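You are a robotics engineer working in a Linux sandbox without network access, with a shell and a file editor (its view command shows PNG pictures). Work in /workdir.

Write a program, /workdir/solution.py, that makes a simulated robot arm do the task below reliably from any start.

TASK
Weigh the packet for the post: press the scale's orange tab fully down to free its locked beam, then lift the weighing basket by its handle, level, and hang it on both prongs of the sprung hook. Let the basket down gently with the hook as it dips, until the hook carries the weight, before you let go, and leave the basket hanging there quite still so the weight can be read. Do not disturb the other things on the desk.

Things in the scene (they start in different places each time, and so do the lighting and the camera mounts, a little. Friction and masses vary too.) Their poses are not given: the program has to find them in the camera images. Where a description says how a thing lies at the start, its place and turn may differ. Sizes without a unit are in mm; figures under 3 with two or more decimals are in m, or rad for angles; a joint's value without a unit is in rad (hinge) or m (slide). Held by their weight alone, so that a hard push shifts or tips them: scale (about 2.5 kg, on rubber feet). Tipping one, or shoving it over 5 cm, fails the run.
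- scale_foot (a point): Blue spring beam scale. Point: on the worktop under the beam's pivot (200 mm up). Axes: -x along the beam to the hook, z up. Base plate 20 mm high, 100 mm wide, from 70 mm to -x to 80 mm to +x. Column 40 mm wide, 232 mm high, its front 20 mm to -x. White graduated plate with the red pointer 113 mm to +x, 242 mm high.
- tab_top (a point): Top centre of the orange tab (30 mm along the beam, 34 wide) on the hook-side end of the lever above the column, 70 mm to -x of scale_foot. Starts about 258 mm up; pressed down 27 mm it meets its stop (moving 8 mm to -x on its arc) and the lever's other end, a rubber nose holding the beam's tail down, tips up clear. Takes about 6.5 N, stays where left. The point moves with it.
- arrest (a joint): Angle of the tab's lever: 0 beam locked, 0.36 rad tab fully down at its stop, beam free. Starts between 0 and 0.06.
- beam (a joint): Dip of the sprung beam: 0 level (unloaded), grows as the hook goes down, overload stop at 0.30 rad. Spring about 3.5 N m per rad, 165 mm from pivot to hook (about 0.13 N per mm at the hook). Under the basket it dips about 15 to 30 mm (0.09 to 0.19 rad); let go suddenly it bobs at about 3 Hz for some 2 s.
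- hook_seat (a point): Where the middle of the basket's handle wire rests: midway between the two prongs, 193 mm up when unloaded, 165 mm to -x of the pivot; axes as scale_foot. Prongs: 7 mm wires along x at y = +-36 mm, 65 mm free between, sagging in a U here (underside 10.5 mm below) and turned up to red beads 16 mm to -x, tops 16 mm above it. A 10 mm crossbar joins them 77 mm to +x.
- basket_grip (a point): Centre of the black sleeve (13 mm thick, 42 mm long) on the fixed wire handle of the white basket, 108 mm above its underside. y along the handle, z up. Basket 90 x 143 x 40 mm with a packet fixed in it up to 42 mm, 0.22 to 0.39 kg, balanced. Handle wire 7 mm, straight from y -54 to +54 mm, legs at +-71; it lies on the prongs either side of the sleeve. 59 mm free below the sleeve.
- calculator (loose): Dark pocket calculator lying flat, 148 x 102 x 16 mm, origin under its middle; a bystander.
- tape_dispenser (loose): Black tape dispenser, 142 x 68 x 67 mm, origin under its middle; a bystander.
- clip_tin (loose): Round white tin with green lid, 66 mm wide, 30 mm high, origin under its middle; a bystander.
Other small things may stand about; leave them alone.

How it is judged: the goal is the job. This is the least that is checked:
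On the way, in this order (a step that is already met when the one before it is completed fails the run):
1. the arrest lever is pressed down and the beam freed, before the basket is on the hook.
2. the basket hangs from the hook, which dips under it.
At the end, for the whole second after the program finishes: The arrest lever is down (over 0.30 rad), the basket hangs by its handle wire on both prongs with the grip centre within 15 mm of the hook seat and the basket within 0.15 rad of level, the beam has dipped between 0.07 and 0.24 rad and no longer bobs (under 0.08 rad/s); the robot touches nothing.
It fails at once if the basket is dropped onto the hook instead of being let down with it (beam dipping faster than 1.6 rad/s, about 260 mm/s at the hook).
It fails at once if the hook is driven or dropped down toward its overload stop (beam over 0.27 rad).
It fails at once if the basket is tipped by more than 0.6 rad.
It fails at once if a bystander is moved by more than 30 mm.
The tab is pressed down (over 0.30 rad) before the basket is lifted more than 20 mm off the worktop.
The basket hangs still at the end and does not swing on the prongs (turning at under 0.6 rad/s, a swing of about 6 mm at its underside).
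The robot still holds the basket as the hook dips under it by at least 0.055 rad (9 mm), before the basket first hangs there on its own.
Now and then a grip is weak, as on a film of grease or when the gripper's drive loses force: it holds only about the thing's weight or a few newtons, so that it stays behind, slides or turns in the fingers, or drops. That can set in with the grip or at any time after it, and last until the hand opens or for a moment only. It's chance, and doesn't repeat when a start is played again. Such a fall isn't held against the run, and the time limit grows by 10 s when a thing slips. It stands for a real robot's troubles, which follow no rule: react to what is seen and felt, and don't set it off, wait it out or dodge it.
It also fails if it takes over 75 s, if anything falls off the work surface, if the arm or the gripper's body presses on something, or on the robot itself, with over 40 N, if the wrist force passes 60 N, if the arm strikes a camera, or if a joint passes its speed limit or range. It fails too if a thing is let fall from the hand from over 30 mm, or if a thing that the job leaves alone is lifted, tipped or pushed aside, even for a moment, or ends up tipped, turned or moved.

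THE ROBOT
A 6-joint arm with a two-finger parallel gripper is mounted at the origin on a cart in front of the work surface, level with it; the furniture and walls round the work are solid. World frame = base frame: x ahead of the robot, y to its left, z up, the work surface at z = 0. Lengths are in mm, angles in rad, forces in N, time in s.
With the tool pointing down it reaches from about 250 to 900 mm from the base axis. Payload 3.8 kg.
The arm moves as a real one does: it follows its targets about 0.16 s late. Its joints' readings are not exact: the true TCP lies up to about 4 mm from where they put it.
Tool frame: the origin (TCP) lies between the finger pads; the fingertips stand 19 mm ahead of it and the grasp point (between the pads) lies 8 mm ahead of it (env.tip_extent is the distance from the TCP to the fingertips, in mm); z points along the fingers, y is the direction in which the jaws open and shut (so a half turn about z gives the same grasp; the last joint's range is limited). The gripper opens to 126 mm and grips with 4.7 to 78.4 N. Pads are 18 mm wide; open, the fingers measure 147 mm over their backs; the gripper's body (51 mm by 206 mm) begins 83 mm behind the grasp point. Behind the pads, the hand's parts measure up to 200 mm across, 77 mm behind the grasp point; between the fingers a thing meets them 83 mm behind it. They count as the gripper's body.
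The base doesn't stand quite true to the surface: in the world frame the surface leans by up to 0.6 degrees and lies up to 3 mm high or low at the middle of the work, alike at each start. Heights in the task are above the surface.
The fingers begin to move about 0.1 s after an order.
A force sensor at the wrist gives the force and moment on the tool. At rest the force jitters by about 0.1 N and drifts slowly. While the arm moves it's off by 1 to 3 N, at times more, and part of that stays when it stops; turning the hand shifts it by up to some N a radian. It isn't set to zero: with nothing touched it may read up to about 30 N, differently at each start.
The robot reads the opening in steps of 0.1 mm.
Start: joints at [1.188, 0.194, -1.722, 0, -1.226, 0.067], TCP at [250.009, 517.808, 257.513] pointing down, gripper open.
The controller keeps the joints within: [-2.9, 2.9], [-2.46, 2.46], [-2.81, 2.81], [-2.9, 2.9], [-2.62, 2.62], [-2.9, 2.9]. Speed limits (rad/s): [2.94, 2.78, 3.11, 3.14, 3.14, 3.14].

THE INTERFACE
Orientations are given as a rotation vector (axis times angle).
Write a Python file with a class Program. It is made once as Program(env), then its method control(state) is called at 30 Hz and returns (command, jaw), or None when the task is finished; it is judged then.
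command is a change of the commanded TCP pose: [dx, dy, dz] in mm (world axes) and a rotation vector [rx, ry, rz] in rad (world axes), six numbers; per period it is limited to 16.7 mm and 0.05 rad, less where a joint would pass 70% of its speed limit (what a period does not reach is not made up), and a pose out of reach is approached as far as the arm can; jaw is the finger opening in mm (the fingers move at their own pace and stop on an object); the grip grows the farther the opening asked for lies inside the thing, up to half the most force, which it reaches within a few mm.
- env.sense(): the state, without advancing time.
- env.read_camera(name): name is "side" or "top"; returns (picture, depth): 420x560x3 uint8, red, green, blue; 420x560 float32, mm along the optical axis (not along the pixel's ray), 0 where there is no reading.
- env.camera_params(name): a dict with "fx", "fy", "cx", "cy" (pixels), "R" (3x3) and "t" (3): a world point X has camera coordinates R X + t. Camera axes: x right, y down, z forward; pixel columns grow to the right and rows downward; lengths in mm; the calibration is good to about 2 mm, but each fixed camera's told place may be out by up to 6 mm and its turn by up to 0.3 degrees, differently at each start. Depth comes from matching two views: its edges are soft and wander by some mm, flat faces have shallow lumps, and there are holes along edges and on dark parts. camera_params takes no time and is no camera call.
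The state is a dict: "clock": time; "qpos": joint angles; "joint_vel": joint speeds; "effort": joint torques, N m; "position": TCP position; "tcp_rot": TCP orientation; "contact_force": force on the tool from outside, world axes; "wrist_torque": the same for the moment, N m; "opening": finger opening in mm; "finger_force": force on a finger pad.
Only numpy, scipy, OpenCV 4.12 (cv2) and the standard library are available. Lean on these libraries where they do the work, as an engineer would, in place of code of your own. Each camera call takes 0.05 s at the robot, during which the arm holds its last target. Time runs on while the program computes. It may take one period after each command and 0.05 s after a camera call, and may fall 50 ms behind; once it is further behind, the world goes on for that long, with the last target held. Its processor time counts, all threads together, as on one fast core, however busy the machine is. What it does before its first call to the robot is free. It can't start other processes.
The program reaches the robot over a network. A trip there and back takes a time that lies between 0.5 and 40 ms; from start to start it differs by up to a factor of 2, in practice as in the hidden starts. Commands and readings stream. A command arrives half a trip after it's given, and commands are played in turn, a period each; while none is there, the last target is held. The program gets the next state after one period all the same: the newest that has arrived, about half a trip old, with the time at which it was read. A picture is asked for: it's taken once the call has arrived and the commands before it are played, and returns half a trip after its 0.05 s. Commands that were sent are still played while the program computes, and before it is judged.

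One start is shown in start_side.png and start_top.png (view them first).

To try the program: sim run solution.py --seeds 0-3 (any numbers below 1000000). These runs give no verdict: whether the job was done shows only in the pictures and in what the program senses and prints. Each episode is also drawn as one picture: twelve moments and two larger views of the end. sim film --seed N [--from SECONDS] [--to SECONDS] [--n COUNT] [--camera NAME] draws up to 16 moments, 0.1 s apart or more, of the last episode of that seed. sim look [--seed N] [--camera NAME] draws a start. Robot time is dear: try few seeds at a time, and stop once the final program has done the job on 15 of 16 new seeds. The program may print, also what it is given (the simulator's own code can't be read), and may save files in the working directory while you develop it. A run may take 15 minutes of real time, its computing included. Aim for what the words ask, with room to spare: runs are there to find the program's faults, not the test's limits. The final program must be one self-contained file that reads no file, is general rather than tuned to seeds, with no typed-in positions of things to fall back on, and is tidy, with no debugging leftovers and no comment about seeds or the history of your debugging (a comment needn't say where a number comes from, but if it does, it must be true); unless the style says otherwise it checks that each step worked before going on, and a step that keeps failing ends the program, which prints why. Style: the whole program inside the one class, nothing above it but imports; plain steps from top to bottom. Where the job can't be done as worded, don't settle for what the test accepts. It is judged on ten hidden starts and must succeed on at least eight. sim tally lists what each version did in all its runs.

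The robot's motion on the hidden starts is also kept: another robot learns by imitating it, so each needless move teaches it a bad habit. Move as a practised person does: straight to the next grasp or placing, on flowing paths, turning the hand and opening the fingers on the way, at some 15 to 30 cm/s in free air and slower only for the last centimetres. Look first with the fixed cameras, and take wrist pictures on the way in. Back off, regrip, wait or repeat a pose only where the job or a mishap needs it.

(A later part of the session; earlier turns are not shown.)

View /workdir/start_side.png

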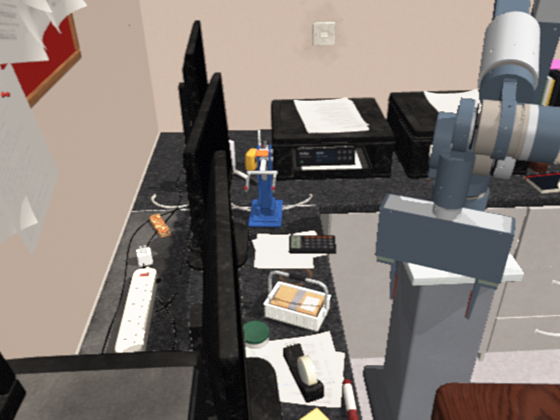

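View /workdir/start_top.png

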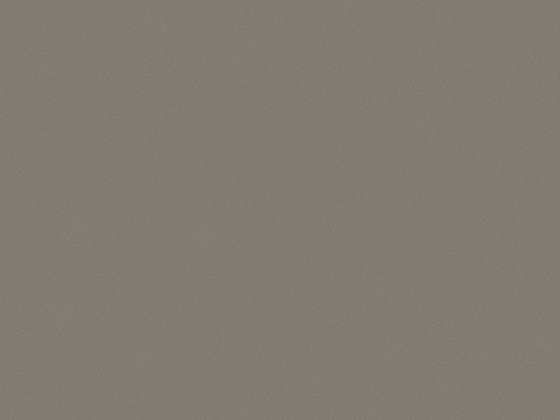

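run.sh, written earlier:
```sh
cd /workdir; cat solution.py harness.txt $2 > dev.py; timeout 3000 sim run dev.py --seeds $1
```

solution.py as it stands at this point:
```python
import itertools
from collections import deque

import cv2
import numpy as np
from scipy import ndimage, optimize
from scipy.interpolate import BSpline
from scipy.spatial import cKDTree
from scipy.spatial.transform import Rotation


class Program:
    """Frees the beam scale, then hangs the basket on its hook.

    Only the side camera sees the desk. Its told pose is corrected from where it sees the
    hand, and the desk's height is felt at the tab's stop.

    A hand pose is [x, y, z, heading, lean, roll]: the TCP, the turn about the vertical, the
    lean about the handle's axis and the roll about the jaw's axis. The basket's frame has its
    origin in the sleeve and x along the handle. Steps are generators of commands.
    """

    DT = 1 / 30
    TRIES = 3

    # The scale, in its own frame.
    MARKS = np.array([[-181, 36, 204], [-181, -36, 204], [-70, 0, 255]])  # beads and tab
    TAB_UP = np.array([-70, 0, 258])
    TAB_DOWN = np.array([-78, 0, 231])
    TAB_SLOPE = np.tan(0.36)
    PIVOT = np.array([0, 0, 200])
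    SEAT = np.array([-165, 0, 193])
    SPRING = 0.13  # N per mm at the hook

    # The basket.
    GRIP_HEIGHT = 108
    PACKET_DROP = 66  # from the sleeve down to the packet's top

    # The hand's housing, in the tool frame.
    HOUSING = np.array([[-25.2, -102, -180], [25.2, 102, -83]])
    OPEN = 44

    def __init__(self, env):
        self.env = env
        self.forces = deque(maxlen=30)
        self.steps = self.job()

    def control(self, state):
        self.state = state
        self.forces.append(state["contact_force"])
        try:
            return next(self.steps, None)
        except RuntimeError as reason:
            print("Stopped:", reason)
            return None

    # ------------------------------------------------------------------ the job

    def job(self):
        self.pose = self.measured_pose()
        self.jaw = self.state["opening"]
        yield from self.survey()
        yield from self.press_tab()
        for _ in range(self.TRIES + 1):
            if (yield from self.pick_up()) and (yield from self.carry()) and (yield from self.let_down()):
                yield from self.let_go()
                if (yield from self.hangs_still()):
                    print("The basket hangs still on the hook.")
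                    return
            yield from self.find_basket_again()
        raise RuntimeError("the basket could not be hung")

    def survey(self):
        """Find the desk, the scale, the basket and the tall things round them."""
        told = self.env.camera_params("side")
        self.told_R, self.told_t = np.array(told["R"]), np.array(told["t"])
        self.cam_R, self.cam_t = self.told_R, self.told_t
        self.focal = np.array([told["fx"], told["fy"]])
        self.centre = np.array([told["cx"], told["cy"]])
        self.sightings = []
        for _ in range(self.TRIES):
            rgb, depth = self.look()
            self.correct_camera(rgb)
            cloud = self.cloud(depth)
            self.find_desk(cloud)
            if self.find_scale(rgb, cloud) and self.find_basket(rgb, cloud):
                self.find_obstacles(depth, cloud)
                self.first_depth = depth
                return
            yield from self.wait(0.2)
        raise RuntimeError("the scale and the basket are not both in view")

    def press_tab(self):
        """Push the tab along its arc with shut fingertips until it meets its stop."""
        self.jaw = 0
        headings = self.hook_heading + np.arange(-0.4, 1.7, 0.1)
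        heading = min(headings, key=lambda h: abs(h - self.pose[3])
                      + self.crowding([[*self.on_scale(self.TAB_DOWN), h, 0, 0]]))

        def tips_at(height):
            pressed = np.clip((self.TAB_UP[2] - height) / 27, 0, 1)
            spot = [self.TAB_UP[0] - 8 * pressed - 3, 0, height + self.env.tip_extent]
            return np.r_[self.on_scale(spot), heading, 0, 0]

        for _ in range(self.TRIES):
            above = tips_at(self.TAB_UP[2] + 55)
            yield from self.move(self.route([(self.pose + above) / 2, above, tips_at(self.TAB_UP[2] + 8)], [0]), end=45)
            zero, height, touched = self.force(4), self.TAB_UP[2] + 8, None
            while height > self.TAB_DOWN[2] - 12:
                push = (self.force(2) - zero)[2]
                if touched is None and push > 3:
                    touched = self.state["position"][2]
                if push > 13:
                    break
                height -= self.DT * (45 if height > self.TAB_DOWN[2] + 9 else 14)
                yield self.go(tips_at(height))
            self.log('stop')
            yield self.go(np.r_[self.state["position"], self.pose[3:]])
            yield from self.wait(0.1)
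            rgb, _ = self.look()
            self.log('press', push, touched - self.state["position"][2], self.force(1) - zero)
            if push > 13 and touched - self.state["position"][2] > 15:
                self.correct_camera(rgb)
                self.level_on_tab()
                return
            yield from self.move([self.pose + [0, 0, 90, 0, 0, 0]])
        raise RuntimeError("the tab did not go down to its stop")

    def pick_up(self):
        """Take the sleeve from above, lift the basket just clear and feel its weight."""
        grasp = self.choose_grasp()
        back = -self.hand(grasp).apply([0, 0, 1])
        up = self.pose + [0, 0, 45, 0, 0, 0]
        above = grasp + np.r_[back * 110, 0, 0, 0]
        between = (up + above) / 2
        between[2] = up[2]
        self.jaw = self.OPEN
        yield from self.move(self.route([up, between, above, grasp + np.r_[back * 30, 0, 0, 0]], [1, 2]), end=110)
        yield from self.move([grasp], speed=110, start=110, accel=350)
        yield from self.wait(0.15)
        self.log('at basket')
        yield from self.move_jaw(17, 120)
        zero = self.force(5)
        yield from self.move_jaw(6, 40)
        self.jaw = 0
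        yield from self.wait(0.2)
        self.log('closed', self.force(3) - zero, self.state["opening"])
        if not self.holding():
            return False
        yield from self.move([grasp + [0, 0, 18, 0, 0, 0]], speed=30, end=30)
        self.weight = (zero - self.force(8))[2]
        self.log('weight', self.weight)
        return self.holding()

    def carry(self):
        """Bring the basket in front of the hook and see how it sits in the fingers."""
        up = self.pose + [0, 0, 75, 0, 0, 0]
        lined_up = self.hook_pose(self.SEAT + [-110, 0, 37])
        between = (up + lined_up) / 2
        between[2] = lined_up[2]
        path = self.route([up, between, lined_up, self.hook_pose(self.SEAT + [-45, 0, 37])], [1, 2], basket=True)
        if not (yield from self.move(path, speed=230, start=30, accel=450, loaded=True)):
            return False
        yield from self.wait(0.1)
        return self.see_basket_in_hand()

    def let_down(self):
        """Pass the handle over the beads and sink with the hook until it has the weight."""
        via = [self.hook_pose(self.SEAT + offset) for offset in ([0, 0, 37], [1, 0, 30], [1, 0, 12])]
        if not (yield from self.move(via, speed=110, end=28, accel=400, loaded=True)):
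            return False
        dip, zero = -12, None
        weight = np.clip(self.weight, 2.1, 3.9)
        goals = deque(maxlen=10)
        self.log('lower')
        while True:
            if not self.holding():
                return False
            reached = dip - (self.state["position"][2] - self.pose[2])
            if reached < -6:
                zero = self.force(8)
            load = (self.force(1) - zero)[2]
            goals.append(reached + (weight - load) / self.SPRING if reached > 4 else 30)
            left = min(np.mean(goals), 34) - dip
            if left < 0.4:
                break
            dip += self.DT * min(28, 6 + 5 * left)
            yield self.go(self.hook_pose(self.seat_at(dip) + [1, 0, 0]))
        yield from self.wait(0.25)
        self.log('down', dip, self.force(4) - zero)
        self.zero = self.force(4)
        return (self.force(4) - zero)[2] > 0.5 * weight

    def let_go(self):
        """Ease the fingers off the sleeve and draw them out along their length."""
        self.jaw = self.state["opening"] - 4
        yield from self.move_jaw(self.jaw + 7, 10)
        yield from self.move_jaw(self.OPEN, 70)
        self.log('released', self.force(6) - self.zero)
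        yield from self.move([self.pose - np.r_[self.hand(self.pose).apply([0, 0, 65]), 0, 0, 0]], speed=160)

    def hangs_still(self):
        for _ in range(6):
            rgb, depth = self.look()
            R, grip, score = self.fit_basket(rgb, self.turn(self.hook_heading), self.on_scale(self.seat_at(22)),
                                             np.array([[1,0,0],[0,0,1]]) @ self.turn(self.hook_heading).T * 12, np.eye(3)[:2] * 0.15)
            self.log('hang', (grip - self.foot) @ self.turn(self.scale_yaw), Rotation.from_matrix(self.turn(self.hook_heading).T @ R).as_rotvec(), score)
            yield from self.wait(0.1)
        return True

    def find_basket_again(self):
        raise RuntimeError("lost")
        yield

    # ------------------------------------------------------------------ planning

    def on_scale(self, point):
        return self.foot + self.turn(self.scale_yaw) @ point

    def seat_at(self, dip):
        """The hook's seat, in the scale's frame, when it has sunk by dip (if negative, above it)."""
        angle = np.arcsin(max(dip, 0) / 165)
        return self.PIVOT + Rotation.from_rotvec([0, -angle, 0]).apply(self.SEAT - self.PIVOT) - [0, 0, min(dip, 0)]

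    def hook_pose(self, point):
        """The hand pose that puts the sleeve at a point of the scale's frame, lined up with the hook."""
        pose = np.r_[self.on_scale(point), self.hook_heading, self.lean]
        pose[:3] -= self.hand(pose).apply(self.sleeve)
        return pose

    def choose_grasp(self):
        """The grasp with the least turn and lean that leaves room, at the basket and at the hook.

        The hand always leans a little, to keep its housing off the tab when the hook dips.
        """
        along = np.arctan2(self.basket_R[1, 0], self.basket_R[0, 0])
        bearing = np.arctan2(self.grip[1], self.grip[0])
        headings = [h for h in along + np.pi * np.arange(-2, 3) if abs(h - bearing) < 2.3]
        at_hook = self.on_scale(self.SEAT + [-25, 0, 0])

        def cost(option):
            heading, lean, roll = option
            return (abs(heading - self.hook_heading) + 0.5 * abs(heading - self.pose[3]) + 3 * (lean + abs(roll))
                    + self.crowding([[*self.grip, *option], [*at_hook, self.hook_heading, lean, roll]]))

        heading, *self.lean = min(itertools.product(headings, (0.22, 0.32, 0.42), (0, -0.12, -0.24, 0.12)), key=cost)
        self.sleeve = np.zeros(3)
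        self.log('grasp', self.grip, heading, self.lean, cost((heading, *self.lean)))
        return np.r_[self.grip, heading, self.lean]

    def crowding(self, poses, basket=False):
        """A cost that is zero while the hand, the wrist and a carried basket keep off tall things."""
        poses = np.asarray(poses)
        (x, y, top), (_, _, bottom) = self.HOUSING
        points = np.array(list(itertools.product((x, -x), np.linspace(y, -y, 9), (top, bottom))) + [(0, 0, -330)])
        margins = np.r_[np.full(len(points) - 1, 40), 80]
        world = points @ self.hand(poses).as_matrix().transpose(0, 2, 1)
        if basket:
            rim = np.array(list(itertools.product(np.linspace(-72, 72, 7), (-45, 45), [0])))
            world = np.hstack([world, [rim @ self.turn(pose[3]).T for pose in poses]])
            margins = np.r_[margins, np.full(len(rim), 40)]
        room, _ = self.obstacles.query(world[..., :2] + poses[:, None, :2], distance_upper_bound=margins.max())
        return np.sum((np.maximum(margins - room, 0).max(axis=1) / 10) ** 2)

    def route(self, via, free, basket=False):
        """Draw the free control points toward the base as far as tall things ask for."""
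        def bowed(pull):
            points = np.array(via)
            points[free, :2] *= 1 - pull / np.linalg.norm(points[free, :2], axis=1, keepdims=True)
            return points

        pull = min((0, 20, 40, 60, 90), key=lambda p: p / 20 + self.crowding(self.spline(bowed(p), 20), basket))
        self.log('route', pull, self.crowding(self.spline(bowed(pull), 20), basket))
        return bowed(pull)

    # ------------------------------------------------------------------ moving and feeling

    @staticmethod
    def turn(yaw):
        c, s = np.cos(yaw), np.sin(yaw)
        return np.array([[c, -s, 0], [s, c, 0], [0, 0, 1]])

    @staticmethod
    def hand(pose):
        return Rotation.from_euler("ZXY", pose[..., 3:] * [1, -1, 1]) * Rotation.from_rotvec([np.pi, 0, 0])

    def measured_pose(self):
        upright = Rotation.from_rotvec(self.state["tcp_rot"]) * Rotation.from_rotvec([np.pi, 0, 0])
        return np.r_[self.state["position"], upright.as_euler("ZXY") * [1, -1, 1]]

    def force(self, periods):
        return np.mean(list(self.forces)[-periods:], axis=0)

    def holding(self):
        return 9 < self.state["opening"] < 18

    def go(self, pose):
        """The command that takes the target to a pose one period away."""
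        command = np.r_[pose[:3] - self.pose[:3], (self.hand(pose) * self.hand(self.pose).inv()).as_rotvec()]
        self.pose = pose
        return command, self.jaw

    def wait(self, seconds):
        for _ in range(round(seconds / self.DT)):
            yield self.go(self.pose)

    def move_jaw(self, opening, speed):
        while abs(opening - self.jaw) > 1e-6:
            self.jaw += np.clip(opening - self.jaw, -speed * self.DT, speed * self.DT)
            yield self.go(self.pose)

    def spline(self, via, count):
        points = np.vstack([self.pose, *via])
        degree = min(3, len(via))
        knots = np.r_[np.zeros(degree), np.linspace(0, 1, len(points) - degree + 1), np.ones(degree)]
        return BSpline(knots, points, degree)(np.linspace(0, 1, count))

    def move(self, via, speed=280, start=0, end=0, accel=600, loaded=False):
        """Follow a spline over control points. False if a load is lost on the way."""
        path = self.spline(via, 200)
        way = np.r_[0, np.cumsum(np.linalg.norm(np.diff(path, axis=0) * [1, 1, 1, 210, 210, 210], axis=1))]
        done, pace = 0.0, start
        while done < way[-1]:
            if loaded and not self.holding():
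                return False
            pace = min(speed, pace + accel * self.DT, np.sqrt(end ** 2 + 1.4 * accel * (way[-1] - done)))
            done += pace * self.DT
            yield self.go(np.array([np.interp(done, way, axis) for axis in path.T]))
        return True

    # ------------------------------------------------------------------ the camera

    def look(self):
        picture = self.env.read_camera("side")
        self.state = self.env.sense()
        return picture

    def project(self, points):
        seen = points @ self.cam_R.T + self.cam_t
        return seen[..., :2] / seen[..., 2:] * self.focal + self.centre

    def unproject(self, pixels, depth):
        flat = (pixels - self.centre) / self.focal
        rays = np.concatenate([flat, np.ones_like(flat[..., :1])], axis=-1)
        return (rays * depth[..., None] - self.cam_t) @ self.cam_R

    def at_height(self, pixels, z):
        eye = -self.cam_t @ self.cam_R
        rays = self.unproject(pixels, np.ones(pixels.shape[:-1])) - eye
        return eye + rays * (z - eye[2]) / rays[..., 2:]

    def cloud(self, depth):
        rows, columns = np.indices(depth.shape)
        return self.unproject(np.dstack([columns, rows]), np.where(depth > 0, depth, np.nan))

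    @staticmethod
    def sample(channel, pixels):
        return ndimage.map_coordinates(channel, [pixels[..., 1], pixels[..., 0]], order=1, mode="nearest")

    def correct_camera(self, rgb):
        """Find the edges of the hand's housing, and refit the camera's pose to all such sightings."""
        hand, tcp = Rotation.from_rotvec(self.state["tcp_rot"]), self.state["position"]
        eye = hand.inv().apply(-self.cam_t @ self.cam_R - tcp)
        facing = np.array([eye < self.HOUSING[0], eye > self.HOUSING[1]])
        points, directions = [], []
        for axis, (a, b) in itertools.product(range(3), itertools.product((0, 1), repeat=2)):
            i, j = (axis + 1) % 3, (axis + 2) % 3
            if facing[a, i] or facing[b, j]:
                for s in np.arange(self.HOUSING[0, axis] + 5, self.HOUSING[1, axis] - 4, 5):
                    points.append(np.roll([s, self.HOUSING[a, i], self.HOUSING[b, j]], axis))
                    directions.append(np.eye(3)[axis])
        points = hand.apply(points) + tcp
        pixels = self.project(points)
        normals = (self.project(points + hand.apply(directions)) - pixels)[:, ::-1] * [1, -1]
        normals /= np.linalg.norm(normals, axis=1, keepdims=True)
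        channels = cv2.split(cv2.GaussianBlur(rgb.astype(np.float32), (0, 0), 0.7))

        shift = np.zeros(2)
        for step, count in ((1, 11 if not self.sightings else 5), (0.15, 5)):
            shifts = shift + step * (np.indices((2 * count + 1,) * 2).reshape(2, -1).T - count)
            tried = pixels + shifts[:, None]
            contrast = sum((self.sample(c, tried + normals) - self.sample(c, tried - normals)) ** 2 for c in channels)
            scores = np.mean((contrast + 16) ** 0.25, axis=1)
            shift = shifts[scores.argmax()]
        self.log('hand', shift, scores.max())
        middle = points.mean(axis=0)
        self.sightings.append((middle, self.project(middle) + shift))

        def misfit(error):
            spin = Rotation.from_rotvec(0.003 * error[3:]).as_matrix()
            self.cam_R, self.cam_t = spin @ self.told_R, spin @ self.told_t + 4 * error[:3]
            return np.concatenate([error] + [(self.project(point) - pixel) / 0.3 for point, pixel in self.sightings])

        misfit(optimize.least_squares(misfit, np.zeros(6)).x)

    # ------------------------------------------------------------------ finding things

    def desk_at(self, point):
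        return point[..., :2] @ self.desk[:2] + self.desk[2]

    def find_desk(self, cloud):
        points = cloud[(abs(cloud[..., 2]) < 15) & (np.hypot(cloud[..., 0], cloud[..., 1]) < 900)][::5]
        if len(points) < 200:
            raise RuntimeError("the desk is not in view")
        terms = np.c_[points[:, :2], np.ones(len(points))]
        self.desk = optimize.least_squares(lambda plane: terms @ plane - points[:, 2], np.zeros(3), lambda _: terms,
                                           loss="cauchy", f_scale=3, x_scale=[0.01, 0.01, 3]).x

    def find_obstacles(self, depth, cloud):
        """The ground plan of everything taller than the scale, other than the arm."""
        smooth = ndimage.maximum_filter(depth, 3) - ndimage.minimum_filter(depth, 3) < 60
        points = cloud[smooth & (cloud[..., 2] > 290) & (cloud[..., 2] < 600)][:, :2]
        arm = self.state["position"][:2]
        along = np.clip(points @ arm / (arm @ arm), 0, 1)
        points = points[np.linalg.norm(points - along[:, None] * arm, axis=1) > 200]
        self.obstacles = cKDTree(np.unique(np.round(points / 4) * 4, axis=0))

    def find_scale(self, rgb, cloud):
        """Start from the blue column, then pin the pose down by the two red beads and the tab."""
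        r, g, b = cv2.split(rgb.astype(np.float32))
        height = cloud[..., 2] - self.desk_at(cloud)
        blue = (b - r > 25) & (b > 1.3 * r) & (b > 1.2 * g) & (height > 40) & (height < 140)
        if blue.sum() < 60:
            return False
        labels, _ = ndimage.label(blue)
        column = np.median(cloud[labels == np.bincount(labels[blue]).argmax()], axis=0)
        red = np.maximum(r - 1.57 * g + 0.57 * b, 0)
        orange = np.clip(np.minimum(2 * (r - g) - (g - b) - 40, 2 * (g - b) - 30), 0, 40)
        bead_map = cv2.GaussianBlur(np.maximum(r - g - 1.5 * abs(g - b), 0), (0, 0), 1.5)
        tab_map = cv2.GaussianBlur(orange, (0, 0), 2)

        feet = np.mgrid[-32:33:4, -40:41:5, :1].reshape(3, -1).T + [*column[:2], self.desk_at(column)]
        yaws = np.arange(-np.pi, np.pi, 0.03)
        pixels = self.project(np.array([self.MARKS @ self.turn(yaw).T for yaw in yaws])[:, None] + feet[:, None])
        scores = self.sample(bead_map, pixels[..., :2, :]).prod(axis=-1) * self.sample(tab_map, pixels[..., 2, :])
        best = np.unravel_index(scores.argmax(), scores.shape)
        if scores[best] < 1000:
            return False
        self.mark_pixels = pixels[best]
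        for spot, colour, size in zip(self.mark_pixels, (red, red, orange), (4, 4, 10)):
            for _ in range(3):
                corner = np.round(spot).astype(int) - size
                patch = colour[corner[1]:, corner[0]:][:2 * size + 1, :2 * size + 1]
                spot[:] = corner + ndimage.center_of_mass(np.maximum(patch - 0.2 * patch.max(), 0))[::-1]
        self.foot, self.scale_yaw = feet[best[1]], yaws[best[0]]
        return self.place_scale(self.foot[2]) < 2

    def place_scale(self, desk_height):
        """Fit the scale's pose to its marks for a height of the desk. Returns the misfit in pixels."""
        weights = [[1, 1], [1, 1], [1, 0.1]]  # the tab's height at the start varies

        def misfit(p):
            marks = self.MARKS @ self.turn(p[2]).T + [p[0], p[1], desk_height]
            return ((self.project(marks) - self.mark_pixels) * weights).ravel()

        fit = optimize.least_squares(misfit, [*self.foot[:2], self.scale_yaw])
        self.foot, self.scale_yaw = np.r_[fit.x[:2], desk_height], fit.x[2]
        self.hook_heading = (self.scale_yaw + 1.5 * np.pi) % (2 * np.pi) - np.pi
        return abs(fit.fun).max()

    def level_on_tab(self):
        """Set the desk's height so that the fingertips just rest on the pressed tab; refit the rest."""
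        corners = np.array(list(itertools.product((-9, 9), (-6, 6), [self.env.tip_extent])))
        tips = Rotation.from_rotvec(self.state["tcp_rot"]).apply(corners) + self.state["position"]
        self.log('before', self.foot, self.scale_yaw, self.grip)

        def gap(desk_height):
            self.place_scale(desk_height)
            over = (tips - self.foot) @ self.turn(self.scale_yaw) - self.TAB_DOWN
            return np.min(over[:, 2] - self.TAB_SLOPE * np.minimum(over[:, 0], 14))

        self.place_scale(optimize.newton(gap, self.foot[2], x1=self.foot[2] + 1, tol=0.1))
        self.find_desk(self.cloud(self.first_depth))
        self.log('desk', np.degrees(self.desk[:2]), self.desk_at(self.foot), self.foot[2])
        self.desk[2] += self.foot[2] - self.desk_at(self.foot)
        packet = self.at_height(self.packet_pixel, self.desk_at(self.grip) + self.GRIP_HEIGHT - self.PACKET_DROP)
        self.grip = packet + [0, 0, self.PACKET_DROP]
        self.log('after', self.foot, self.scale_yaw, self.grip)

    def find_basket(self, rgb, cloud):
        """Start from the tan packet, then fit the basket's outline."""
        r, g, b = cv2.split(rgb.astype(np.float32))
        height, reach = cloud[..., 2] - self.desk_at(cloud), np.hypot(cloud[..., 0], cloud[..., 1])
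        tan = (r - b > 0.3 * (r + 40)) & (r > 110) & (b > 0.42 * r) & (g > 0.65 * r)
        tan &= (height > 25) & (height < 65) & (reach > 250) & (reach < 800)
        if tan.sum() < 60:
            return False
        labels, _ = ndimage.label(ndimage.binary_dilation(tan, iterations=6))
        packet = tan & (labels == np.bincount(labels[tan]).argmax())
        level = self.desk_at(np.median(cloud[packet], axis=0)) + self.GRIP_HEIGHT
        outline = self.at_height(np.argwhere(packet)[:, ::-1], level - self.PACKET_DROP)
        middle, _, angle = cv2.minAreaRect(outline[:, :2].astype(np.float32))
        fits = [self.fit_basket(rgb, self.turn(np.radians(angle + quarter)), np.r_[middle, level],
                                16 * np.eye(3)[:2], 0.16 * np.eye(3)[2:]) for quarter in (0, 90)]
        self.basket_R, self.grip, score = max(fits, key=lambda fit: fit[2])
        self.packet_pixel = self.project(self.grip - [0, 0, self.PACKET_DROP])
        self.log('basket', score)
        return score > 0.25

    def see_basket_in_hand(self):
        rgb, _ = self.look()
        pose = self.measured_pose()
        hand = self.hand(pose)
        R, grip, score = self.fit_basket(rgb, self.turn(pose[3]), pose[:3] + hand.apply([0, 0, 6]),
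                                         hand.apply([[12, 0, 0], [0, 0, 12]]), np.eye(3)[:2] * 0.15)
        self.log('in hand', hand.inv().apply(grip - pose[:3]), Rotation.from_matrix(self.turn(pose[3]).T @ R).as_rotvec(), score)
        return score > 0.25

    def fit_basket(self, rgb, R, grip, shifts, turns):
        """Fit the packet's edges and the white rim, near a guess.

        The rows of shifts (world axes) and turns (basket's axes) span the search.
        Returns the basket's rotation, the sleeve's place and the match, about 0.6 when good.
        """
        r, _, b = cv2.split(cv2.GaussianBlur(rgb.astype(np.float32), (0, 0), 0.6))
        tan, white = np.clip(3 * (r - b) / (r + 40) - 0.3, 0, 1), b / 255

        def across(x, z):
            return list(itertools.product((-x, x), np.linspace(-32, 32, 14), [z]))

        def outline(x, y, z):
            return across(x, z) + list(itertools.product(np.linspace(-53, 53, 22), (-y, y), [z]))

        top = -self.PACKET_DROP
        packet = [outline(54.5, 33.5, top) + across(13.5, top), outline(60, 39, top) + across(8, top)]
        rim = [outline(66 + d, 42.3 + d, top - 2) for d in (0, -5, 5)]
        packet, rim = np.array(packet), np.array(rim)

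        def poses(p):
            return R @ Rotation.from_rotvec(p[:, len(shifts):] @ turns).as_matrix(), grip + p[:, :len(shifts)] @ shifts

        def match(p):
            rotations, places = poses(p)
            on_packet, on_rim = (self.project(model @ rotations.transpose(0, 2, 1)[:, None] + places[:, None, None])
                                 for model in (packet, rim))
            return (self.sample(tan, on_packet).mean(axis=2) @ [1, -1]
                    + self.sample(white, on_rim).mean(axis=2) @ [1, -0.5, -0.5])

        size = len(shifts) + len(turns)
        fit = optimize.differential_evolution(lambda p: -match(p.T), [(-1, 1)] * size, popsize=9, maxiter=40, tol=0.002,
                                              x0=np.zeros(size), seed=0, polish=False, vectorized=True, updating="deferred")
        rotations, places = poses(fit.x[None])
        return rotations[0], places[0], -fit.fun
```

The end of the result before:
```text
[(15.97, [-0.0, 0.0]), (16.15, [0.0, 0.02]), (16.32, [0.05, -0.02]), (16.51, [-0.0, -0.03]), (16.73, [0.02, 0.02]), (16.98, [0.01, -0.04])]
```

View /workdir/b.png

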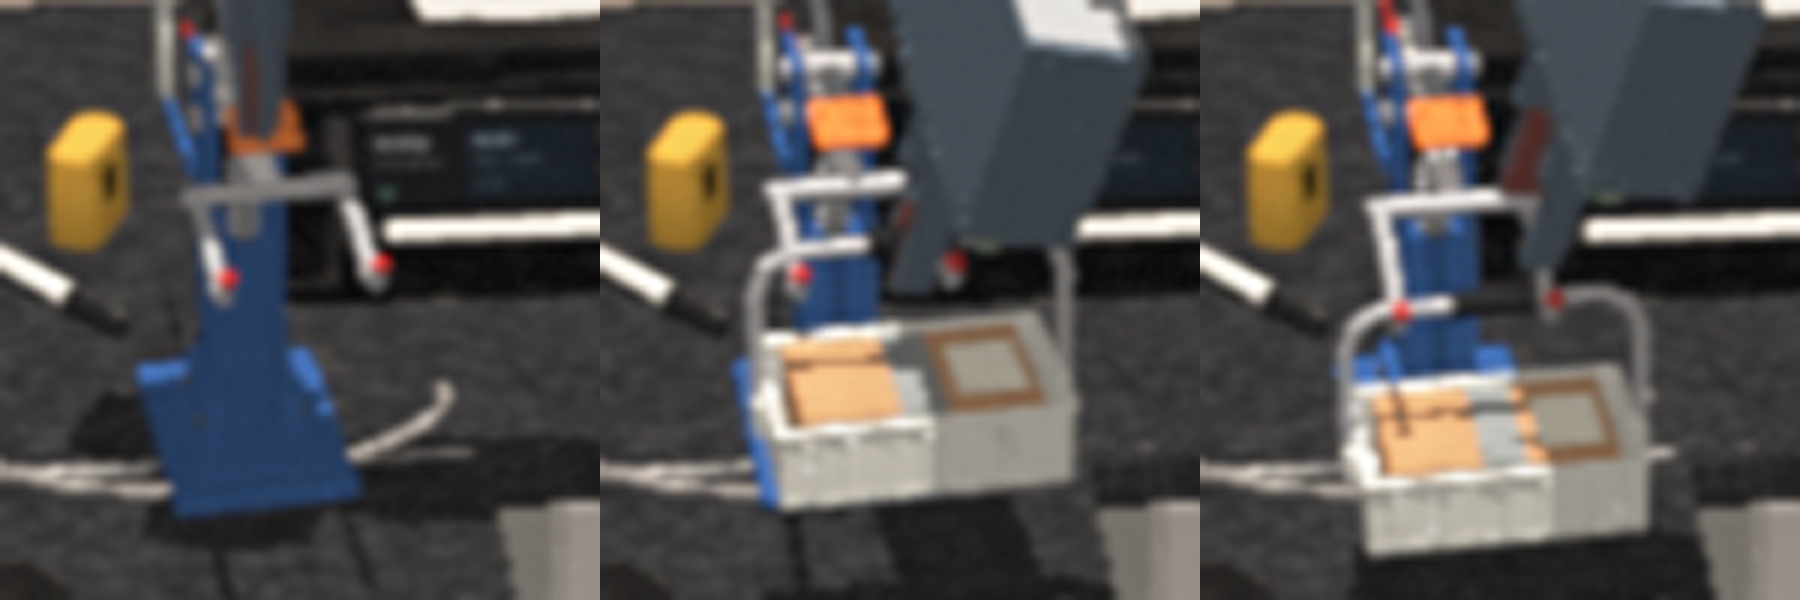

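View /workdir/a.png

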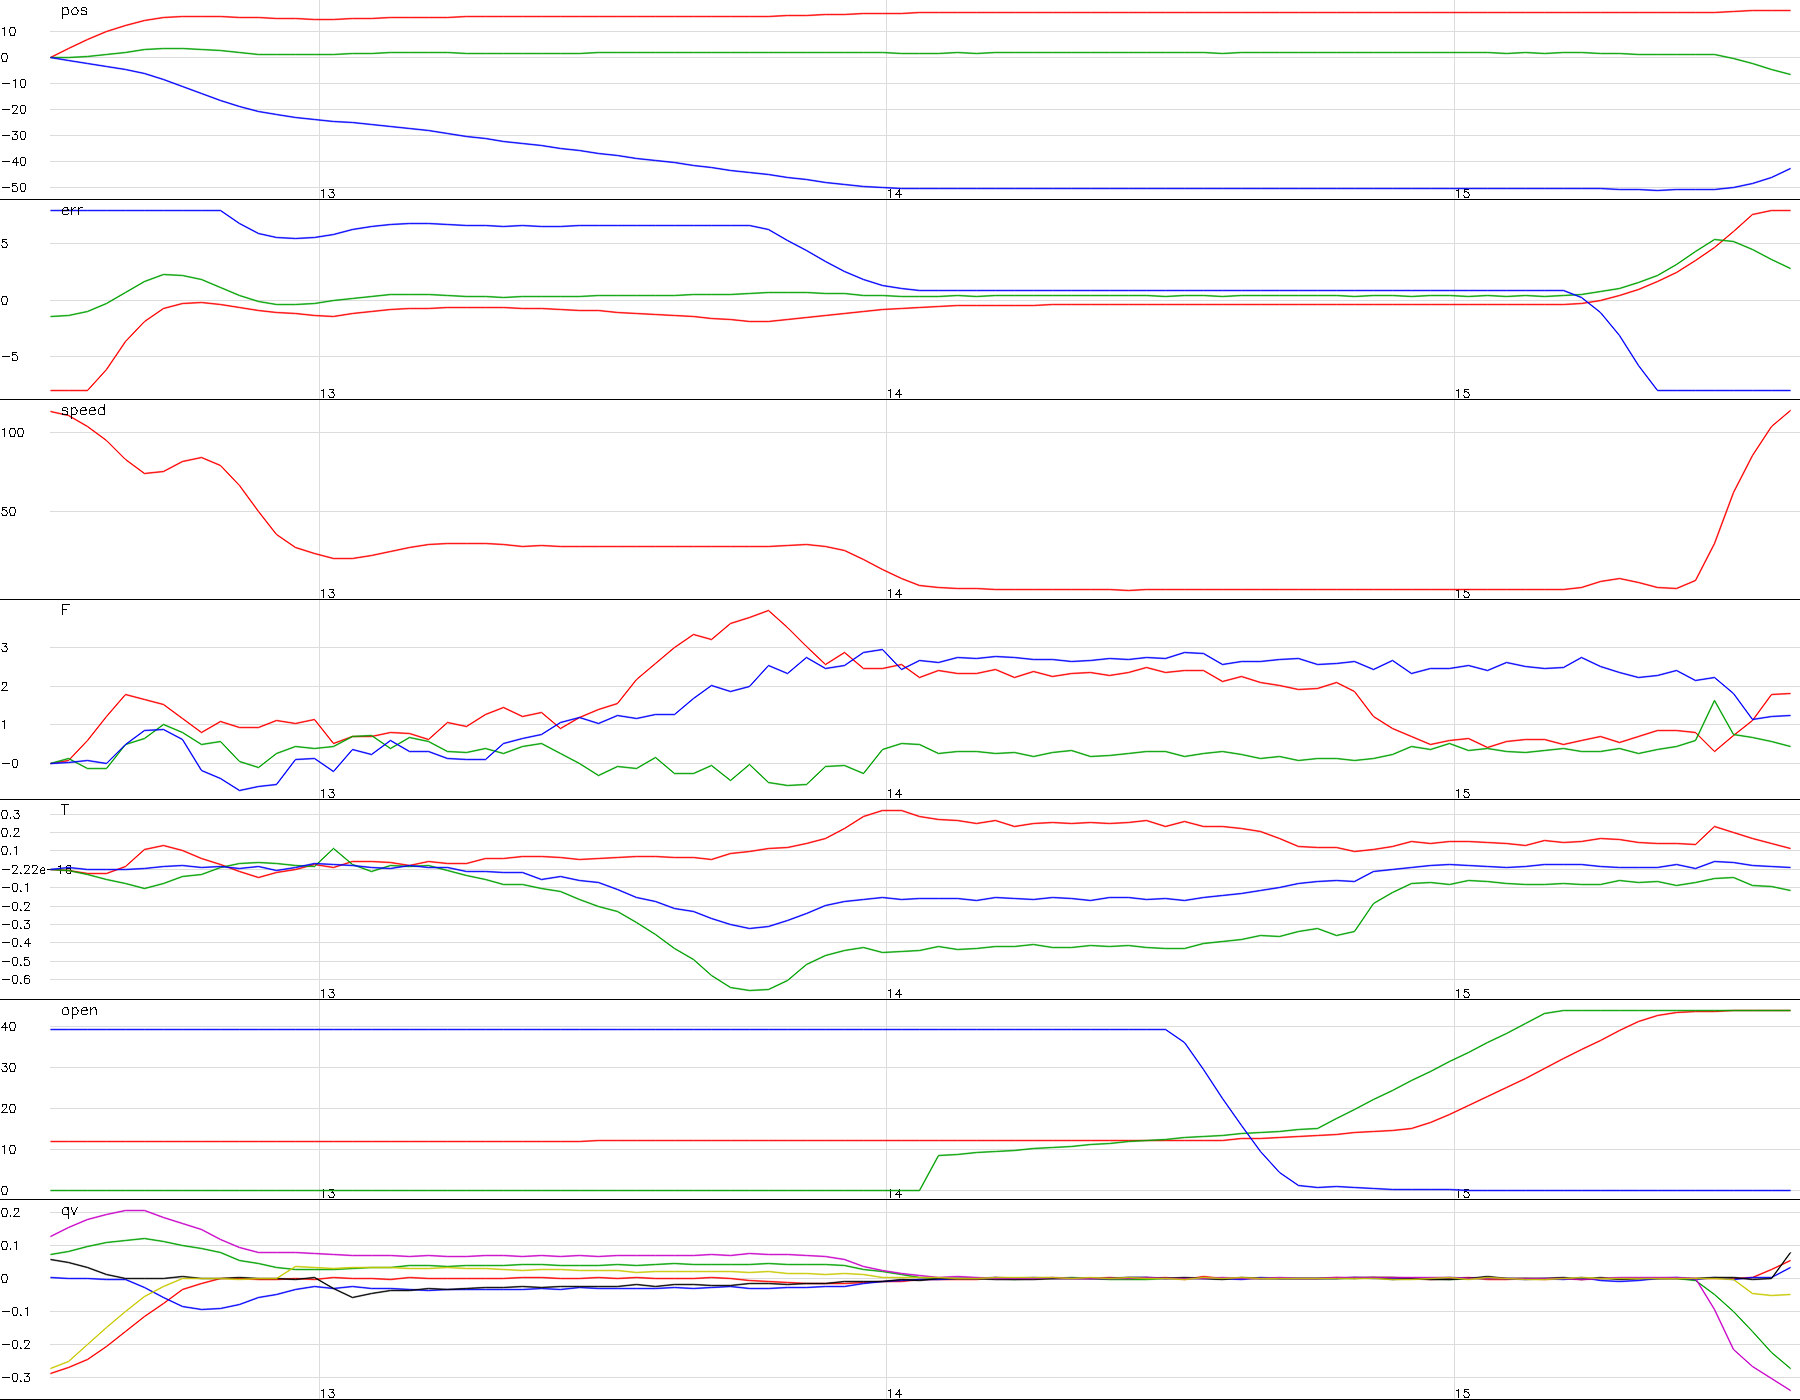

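```bash
cd /workdir; cat > ed.py <<'E'
import re
s=open('solution.py').read()
def rep(name,new):
    global s
    m=re.search(r'    def %s\(.*?(?=\n    def |\n    @|\n    # -----|\Z)'%name,s,re.S); assert m,name
    s=s[:m.start()]+new.strip('\n')+'\n'+s[m.end():]
def sub(a,b):
    global s
    assert s.count(a)==1,(a,s.count(a)); s=s.replace(a,b)
def save(): open('solution.py','w').write(s)
E
cat > e1.py <<'E'
from ed import *
sub('''    SPRING = 0.13''','''    HOOK = np.array([(x, y, 205) for x in (-181, -150, -120, -88) for y in (-36, 36)] + [TAB_DOWN])
    SPRING = 0.13''')
rep('job','''
    def job(self):
        self.pose = self.measured_pose()
        self.jaw = self.state["opening"]
        yield from self.survey()
        yield from self.press_tab()
        self.on_hook = False
        for _ in range(self.TRIES + 1):
            self.eased_on = False
            if (yield from self.pick_up()) and (yield from self.carry()):
                yield from self.let_down()
            yield from self.let_go()
            yield from self.find_basket_again()
            if self.on_hook and self.eased_on:
                yield from self.watch_until_still()
                print("The basket hangs still on the hook.")
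                return
            print("The basket is not properly hung; taking it again.")
        raise RuntimeError("the basket could not be hung")
''')
rep('press_tab','''
    def press_tab(self):
        """Push the tab down and along its arc with shut fingertips until it meets its stop."""
        self.jaw = 0
        heading = min(self.hook_heading + np.arange(-0.4, 1.7, 0.1), key=lambda h: abs(h - self.pose[3])
                      + self.crowding([[*self.on_scale(self.TAB_DOWN), h, 0, 0]]))

        def tips_at(depth):
            spot = self.TAB_UP + [-0.45 * depth, 0, self.env.tip_extent - depth]
            return np.r_[self.on_scale(spot), heading, 0, 0]

        for _ in range(self.TRIES):
            depth, touched, push = -9, None, 0
            above = tips_at(-50)
            yield from self.move(self.route([(self.pose + above) / 2, above, tips_at(depth)], [0]), end=45)
            zero = self.force(4)
            while push < 13 and depth < 42:
                depth += self.DT * (45 if depth < 21 else 18)
                yield self.go(tips_at(depth))
                push = (self.force(2) - zero)[2]
                if touched is None and push > 3:
                    touched = self.state["position"][2]
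            yield self.go(np.r_[self.state["position"], self.pose[3:]])
            yield from self.wait(0.1)
            rgb, _ = self.look()
            self.log('press', push, touched - self.state["position"][2], (self.force(1) - zero) @ self.turn(self.scale_yaw))
            if push >= 13 and touched - self.state["position"][2] > 18:
                self.correct_camera(rgb)
                self.level_on_tab()
                return
            yield from self.move([tips_at(-60)])
            self.correct_camera(self.look()[0])
            self.place_scale(self.foot[2])
        raise RuntimeError("the tab did not go down to its stop")
''')
rep('pick_up','''
    def pick_up(self):
        """Take the sleeve from above, lift the basket just clear and feel its weight."""
        grasp = self.choose_grasp()
        back = np.r_[self.hand(grasp).apply([0, 0, -1]), 0, 0, 0]
        via = [grasp + 30 * back]
        if np.linalg.norm((grasp + 65 * back - self.pose) * self.METRIC) > 45:
            up, above = self.pose + [0, 0, 45, 0, 0, 0], grasp + 110 * back
            between = (up + above) / 2
            between[2] = max(up[2], above[2])
            via = self.route([up, between, above, *via], [1, 2])
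        yield from self.move(via, end=100, jaw=self.OPEN)
        yield from self.move([grasp], speed=100, start=100, accel=350)
        yield from self.wait(0.1)
        yield from self.move_jaw(17, 120)
        zero = self.force(4)
        yield from self.move_jaw(0, 60)
        yield from self.wait(0.1)
        self.log('closed', self.force(3) - zero, self.state["opening"])
        rise = 15 + (self.on_scale(self.SEAT)[2] - self.grip[2] if self.on_hook else 0)
        yield from self.move([grasp + [0, 0, rise, 0, 0, 0]], speed=30, end=30, loaded=True)
        self.weight = (zero - self.force(6))[2]
        self.log('weight', self.weight, self.state["finger_force"])
        if self.holding() and (self.weight < 1.5 or self.state["finger_force"] < 20):
            print("The grip is weak; setting the basket down.")
            yield from self.move([grasp], speed=40)
            yield from self.wait(0.2)
            return False
        return self.holding()
''')
rep('carry','''
    def carry(self):
        """Bring the basket in front of the hook, and see there how it sits in the fingers."""
        if self.on_hook:
            return True
        crowded = max(0, self.in_scale(self.grip)[0] - self.SEAT[0] + 110)
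        up = self.pose + np.r_[self.turn(self.scale_yaw) @ [-1.5 * crowded, 0, 75], 0, 0, 0]
        lined_up = self.hook_pose(self.SEAT + [-115, 0, 37])
        between = (up + lined_up) / 2
        between[2] = lined_up[2]
        via = self.route([up, between, lined_up, self.hook_pose(self.SEAT + [-50, 0, 37])], [1, 2], basket=True)
        yield from self.move(via, speed=230, start=30, end=70, accel=450, loaded=True)
        if self.holding():
            self.see_basket_in_hand()
        return self.holding()
''')
rep('let_down','''
    def let_down(self):
        """Pass the handle over the beads, then sink with the hook until it has the whole weight."""
        loaded = self.force(10)
        if not self.on_hook:
            via = [self.hook_pose(self.SEAT + offset) for offset in ([0, 0, 37], [2, 0, 30], [2, 0, 13])]
            yield from self.move(via, speed=110, start=50, end=28, accel=400, loaded=True)
        weight = np.clip(self.weight, 2.1, 3.9)
        dip, slide, zero = -13, 2, loaded
        goals = deque(maxlen=8)
        while self.holding():
            reached = dip - (self.state["position"][2] - self.pose[2])
            if reached < -6:
                zero = self.force(7)
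                zero[2] = min(zero[2], loaded[2] + 0.8)
            sideways, _, load = (self.force(1) - zero) @ self.turn(self.scale_yaw)
            self.eased_on |= reached > 5 and (self.force(5) - zero)[2] > 0.6 * weight
            goals.append(reached + (weight - load) / self.SPRING if reached > 0 else 22)
            left = min(np.mean(goals), 34) - dip
            if left < 0.4:
                yield from self.wait(0.25)
                self.eased_on |= (self.force(5) - zero)[2] > 0.6 * weight
                self.log('down', dip, slide, (self.force(4) - zero) @ self.turn(self.scale_yaw), zero - loaded)
                return
            dip += self.DT * min(28, 6 + 5 * left)
            slide = np.clip(slide + 2 * self.DT * (sideways - np.clip(sideways, -0.6, 0.6)), -4, 8)
            yield self.go(self.hook_pose(self.seat_at(dip) + [slide, 0, 0]))
''')
rep('let_go','''
    def let_go(self):
        """Ease the fingers off the sleeve and draw them out along their length."""
        z = self.force(4)
        if self.holding():
            self.jaw = self.state["opening"] - 1
            yield from self.move_jaw(self.jaw + 5, 9)
        yield from self.move_jaw(self.OPEN - 10, 90)
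        self.log('released', (self.force(3) - z) @ self.turn(self.scale_yaw))
        yield from self.move([self.pose + np.r_[self.hand(self.pose).apply([0, 0, -65]), 0, 0, 0]], speed=160, jaw=self.OPEN)
''')
rep('hangs_still','''
    def watch_until_still(self):
        """Track the basket until it keeps within 0.2 pixels for a whole swing."""
        spot = self.project(self.grip - [0, 0, self.PACKET_DROP + 15])[None].astype(np.float32)
        first = cv2.cvtColor(self.look()[0], cv2.COLOR_RGB2GRAY)
        track = deque([spot[0]], maxlen=6)
        for _ in range(80):
            yield from self.wait(0.05)
            grey = cv2.cvtColor(self.look()[0], cv2.COLOR_RGB2GRAY)
            track.append(cv2.calcOpticalFlowPyrLK(first, grey, spot, None, winSize=(45, 17), maxLevel=0)[0][0])
            if len(track) == track.maxlen and np.ptp(track, axis=0).max() < 0.2:
                self.log('still', _, np.ptp(track, axis=0))
                return
        raise RuntimeError("the basket does not come to rest")
''')
rep('find_basket_again','''
    def find_basket_again(self):
        """See where the basket is, now that it is out of the hand: on the hook, or anywhere below."""
        for _ in range(self.TRIES):
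            rgb, depth = self.look()
            self.on_hook = self.find_basket_on_hook(rgb)
            if self.on_hook or self.find_basket(rgb, self.cloud(depth), may_lean=True):
                return
            yield from self.move([self.pose + np.r_[-0.1 * self.pose[:2], 40, 0, 0, 0]])
        raise RuntimeError("the basket is not to be seen upright, on the hook or on the desk")
''')
sub('''    def seat_at(''','''    def in_scale(self, point):
        return (point - self.foot) @ self.turn(self.scale_yaw)

    def seat_at(''')
rep('hook_pose','''
    def hook_pose(self, point):
        """The hand pose that puts the sleeve at a point of the scale's frame, level and square to the hook."""
        pose = np.r_[self.on_scale(point), self.hook_heading + self.hold[0], self.hold[1:]]
        pose[:3] -= self.hand(pose).apply(self.sleeve)
        return pose
''')
rep('choose_grasp','''
    def choose_grasp(self):
        """The grasp with the least turn and lean that leaves room, at the basket and at the hook.

        The hand always leans a little, to keep its housing off the tab when the hook dips.
        """
        bearing = np.arctan2(self.grip[1], self.grip[0])
        at_hook, hook = self.on_scale(self.SEAT + [-25, 0, 0]), np.array([self.on_scale(p) for p in self.HOOK])
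        options = []
        for side, lean, roll in itertools.product((0, np.pi), (0.22, 0.32, 0.42, 0.65), (0, -0.12, -0.24, 0.12)):
            hand = Rotation.from_matrix(self.basket_R) * self.hand(np.array([0, 0, 0, side, lean, roll]))
            grasp = np.r_[self.grip, self.angles(hand)]
            swing = (grasp[3] - bearing + np.pi) % (2 * np.pi) - np.pi
            grasp[3] = bearing + swing
            local = hand.inv().apply(hook - self.grip)
            hook_room = np.linalg.norm(local - np.clip(local, *self.HOUSING), axis=1).min()
            cost = (abs(grasp[3] - self.hook_heading) + 0.5 * abs(grasp[3] - self.pose[3]) + 3 * (lean + abs(roll))
                    + self.crowding([grasp, [*at_hook, self.hook_heading, lean, roll]]) + max(0, 25 - hook_room))
            if abs(swing) < 2.2:
                options.append((cost, grasp, np.array([0, lean, roll])))
        _, grasp, self.hold = min(options, key=lambda option: option[0])
        self.sleeve = np.zeros(3)
        self.log('grasp', grasp, _)
        return grasp
''')
rep('measured_pose','''
    @staticmethod
    def angles(hand):
        return (hand * Rotation.from_rotvec([np.pi, 0, 0])).as_euler("ZXY") * [1, -1, 1]

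    def measured_pose(self):
        return np.r_[self.state["position"], self.angles(Rotation.from_rotvec(self.state["tcp_rot"]))]
''')
rep('move','''
    def move(self, via, speed=280, start=0, end=0, accel=600, jaw=None, loaded=False):
        """Follow a spline over control points, setting the jaw once under way.

        If loaded, stop as soon as the basket is gone from the fingers.
        """
        path = self.spline(via, 200)
        way = np.r_[0, np.cumsum(np.linalg.norm(np.diff(path, axis=0) * self.METRIC, axis=1))]
        done, pace = 0.0, start
        while done < way[-1] and (self.holding() or not loaded):
            if jaw is not None and done > min(25, way[-1] / 2):
                self.jaw = jaw
            pace = min(speed, pace + accel * self.DT, np.sqrt(end ** 2 + 1.4 * accel * (way[-1] - done)))
            done += pace * self.DT
            yield self.go(np.array([np.interp(done, way, axis) for axis in path.T]))
''')
sub('''    TRIES = 3
''','''    TRIES = 3
    METRIC = np.array([1, 1, 1, 210, 210, 210])  # mm of path per unit of a pose
''')
rep('find_basket','''
    def find_basket(self, rgb, cloud, may_lean=False):
        """Start from the tan packet, then fit the basket's outline.

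        After a fall it may lean on something; its height then comes from the depth picture.
        """
        r, g, b = cv2.split(rgb.astype(np.float32))
        height = cloud[..., 2] - self.desk_at(cloud) - self.depth_bias
        reach = np.hypot(cloud[..., 0], cloud[..., 1])
        tan = (r - b > 0.3 * (r + 40)) & (r > 80) & (b > 0.42 * r) & (g > 0.65 * r)
        tan &= (height > 27) & (height < (85 if may_lean else 65)) & (reach > 250) & (reach < 800)
        if tan.sum() < 60:
            return False
        labels, _ = ndimage.label(ndimage.binary_dilation(tan, iterations=6))
        packet = tan & (labels == np.bincount(labels[tan]).argmax())
        top = self.GRIP_HEIGHT - self.PACKET_DROP
        propped = may_lean and np.median(height[packet]) > top + 5
        level = self.desk_at(np.median(cloud[packet], axis=0)) + (np.median(height[packet]) if propped else top)
        outline = self.at_height(np.argwhere(packet)[:, ::-1], level)
        middle, _, angle = cv2.minAreaRect(outline[:, :2].astype(np.float32))
        turns = 0.3 * np.eye(3) if propped else 0.16 * np.eye(3)[2:]
        fits = [self.fit_basket(rgb, self.turn(np.radians(angle + quarter)), np.r_[middle, level],
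                                16 * np.eye(3)[:2], turns, about=-self.PACKET_DROP) for quarter in (0, 90)]
        self.basket_R, self.grip, match = max(fits, key=lambda fit: fit[2])
        self.packet_pixel = self.project(self.grip - [0, 0, self.PACKET_DROP])
        self.log('basket', match, np.median(height[packet]), self.grip, Rotation.from_matrix(self.basket_R).as_euler('ZXY'))
        return match > self.FAIR_MATCH

    def find_basket_on_hook(self, rgb):
        """True if the basket hangs level under the seat, with the hook dipped."""
        square = self.turn(self.hook_heading)
        R, grip, match = self.fit_basket(rgb, square, self.on_scale(self.seat_at(22)),
                                         [18 * square[:, 0], [0, 0, 18]], 0.15 * np.eye(3)[:2])
        self.log('hang', self.in_scale(grip), Rotation.from_matrix(square.T @ R).as_rotvec(), match)
        if match < self.FAIR_MATCH:
            return False
        self.basket_R, self.grip = square, grip
        _, aside, above = self.in_scale(grip) - self.SEAT
        self.eased_on &= abs(aside) < 12 and above < -8 and R[2, 2] > np.cos(0.13)
        return True
''')
rep('see_basket_in_hand','''
    def see_basket_in_hand(self):
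        """Measure how far the basket has slid or turned in the fingers, so as to allow for it."""
        rgb, _ = self.look()
        pose = self.measured_pose()
        hand, level = self.hand(pose), self.turn(pose[3])
        R, grip, match = self.fit_basket(rgb, level, pose[:3] + hand.apply([0, 0, 7]),
                                         hand.apply([[18, 0, 0], [0, 0, 14]]), 0.25 * np.eye(3)[:2])
        self.log('in hand', hand.inv().apply(grip - pose[:3]), Rotation.from_matrix(level.T @ R).as_rotvec(), match)
        if match > self.FAIR_MATCH:
            self.sleeve = hand.inv().apply(grip - pose[:3])
            if R[2, 2] < np.cos(0.08):
                self.hold = self.angles(Rotation.from_matrix(R.T) * hand)
''')
sub('''    def fit_basket(self, rgb, R, grip, shifts, turns):
        """Fit the packet's edges and the white rim, near a guess.
''','''    def fit_basket(self, rgb, R, place, shifts, turns, about=0):
        """Fit the packet's edges and the white rim, near a guessed rotation and place.

        The place is that of the point at height `about` on the basket's upright axis.''')
sub('''            return R @ Rotation.from_rotvec(p[:, len(shifts):] @ turns).as_matrix(), grip + p[:, :len(shifts)] @ shifts
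''','''            rotations = R @ Rotation.from_rotvec(p[:, len(shifts):] @ turns).as_matrix()
            return rotations, place + p[:, :len(shifts)] @ shifts - about * rotations[:, :, 2]
''')
sub('''down to the packet's top
''','''down to the packet's top
    FAIR_MATCH = 0.28
''')
sub('''        self.desk[2] += self.foot[2] - self.desk_at(self.foot)
''','''        self.depth_bias = self.desk_at(self.foot) - self.foot[2]
        self.desk[2] -= self.depth_bias
''')
sub('''x_scale=[0.01, 0.01, 3]).x
''','''x_scale=[0.01, 0.01, 3]).x
        self.depth_bias = 0
''')
sub('''        self.log('route', pull''','''        if pull: self.log('route', pull''')
save()
E
python3 e1.py && bash run.sh 1-4
```

```text
seed 1: ran (25.97 s, 0.37 s of it while the program computed)
  peaks (forces smoothed over 0.04 s; joint_speed as a share of its limit): {'wrist_N': 21.83, 'joint_speed': 0.67}
  printed:
    0.06 hand [0.55 0.85] 8.893
    0.22 basket 0.543 38.566 [553.32 259.88 108.56] [1.98 0.   0.  ]
    4.41 press 13.867 22.026 [ 2.9  -2.12 21.32]
    4.41 hand [-0.85 -0.55] 8.852
    4.41 before [ 447.48 -194.66   -0.77] -1.696 [553.32 259.88 108.56]
    4.41 desk [-0.23  0.28] -3.005 0.04
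    4.41 after [ 445.56 -191.57    0.04] -1.697 [551.68 261.15 109.79]
    4.46 grasp [551.68 261.15 109.79   1.98   0.65   0.  ] 5.006
    7.86 closed [ 0.1   0.46 -1.36] 9.36
    8.39 weight 4.054 33.871
    8.39 route 20 10.607
    11.32 in hand [-3.46  0.   20.99] [ 0.06  0.02 -0.  ] 0.307
    14.02 down 29.479 0.805 [-1.46  0.17  1.93] [-0.03  0.27  0.19]
    14.82 released [ 0.91 -0.02  0.67]
    15.55 hang [-162.59   -4.08  165.13] [-0.03 -0.    0.  ] 0.559
    The basket is not properly hung; taking it again.
    15.55 grasp [462.01 -29.76 165.18  -0.13   0.22   0.  ] 0.66
    17.83 closed [ 0.94  2.64 -0.01] 12.096
    19.30 weight 3.625 39.199
    20.80 down 20.329 1.431 [-1.13  0.21  2.66] [-0.11  0.58  0.8 ]
    21.57 released [ 1.13 -0.07  0.04]
    22.30 hang [-162.59   -0.92  164.75] [-0.01 -0.02 -0.  ] 0.484
    24.67 still 16 [0.03 0.18]
    The basket hangs still on the hook.
    KEY 47074
seed 2: ran (21.84 s, 0.44 s of it while the program computed)
  peaks (forces smoothed over 0.04 s; joint_speed as a share of its limit): {'wrist_N': 22.39, 'joint_speed': 0.28}
  printed:
    0.07 hand [-2.7   6.15] 9.472
    0.25 basket 0.679 40.715 [450.57 253.   111.06] [1.68 0.   0.  ]
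    4.74 press 15.033 25.088 [ 2.64 -2.36 22.05]
    4.74 hand [-1.85 -0.3 ] 8.742
    4.74 before [ 458.64 -203.25    1.21] -1.475 [450.57 253.   111.06]
    4.79 desk [0.04 0.27] -1.357 -0.374
    4.79 after [ 453.71 -205.79   -0.37] -1.479 [447.78 250.17 109.82]
    4.79 grasp [447.78 250.17 109.82   1.68   0.22   0.  ] 2.541
    8.03 closed [ 0.27  0.28 -0.3 ] 12.096
    8.56 weight 2.176 12.039
    The grip is weak; setting the basket down.
    9.96 released [-0.23 -1.34 -1.53]
    10.70 hang [-162.59   -5.56  189.03] [-0.03 -0.15 -0.  ] 0.022
    10.86 basket 0.679 39.576 [449.46 249.65 109.75] [1.67 0.   0.  ]
    The basket is not properly hung; taking it again.
    10.86 grasp [449.46 249.65 109.75   1.67   0.22   0.  ] 2.245
    12.43 closed [ 0.11  0.28 -0.88] 12.096
    12.96 weight 3.477 39.199
    15.43 in hand [-3.7   0.   10.16] [ 0.01 -0.   -0.  ] 0.507
    18.23 down 33.805 1.08 [-0.9   0.26  3.78] [ 0.37 -0.55 -0.15]
    19.00 released [ 0.48 -0.26 -0.47]
    19.74 hang [-162.59    0.62  170.32] [ 0.03 -0.01 -0.  ] 0.53
    20.53 still 4 [0.11 0.11]
    The basket hangs still on the hook.
    KEY 49947
seed 3: ran (17.22 s, 0.26 s of it while the program computed)
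  peaks (forces smoothed over 0.04 s; joint_speed as a share of its limit): {'wrist_N': 21.75, 'joint_speed': 0.47}
  printed:
    0.07 hand [1.55 0.85] 8.51
    0.23 basket 0.697 39.417 [472.34 242.96 113.07] [2.66 0.   0.  ]
    4.92 press 13.87 22.531 [ 3.03 -2.26 21.5 ]
    4.92 hand [-1.3 -2.3] 9.134
    4.92 before [ 417.76 -216.02    5.31] -1.651 [472.34 242.96 113.07]
    4.92 desk [-0.24  0.26] -2.38 0.197
    4.92 after [ 413.96 -216.86    0.2 ] -1.651 [468.87 242.2  110.02]
    4.97 grasp [468.87 242.2  110.02  -0.48   0.22   0.  ] 1.861
    8.63 closed [-1.04  1.08  1.9 ] 12.096
    9.17 weight 3.319 39.193
    10.98 in hand [1.14 0.   7.86] [-0.   -0.01  0.  ] 0.494
    13.58 down 29.677 1.588 [-1.22  0.3   3.18] [0.48 0.45 0.28]
    14.35 released [ 0.91 -0.41  0.19]
    15.10 hang [-162.59    1.15  169.61] [ 0.01 -0.   -0.  ] 0.486
    15.91 still 4 [0.08 0.09]
    The basket hangs still on the hook.
    KEY 48467
seed 4: ran (16.57 s, 0.42 s of it while the program computed)
  peaks (forces smoothed over 0.04 s; joint_speed as a share of its limit): {'wrist_N': 21.25, 'joint_speed': 0.33}
  printed:
    0.07 hand [-1.6   1.85] 9.105
    0.23 basket 0.705 38.701 [501.84 196.73 107.92] [0.29 0.   0.  ]
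    4.77 press 13.915 20.344 [ 3.89 -2.32 20.34]
    4.77 hand [-1.15  0.85] 6.821
    4.77 before [ 517.19 -229.39   -2.15] -1.973 [501.84 196.73 107.92]
    4.82 desk [-0.2   0.19] -0.767 -0.157
    4.82 after [ 514.3  -230.36   -0.16] -1.977 [500.83 195.08 109.29]
    4.82 grasp [500.83 195.08 109.29   0.29   0.22  -0.24] 5.298
    8.02 closed [ 0.08 -0.71  3.48] 12.096
    8.55 weight 4.01 39.199
    8.55 route 90 37.223
    10.66 in hand [-5.58  0.    3.51] [ 0.01  0.23 -0.  ] 0.322
    12.86 down 15.116 2.059 [-2.81  8.36 -5.19] [-6.82  0.07  0.8 ]
    13.62 released [-0.53  0.42  6.92]
    14.38 hang [-162.59  -10.43  163.96] [-0.07 -0.02  0.  ] 0.465
    15.20 still 4 [0.07 0.01]
    The basket hangs still on the hook.
    KEY 49366
seed 1 drawn, picture: /workdir/pics/film_22_1.png
seed 2 drawn, picture: /workdir/pics/film_22_2.png
seed 3 drawn, picture: /workdir/pics/film_22_3.png
seed 4 drawn, picture: /workdir/pics/film_22_4.png
4 run
```

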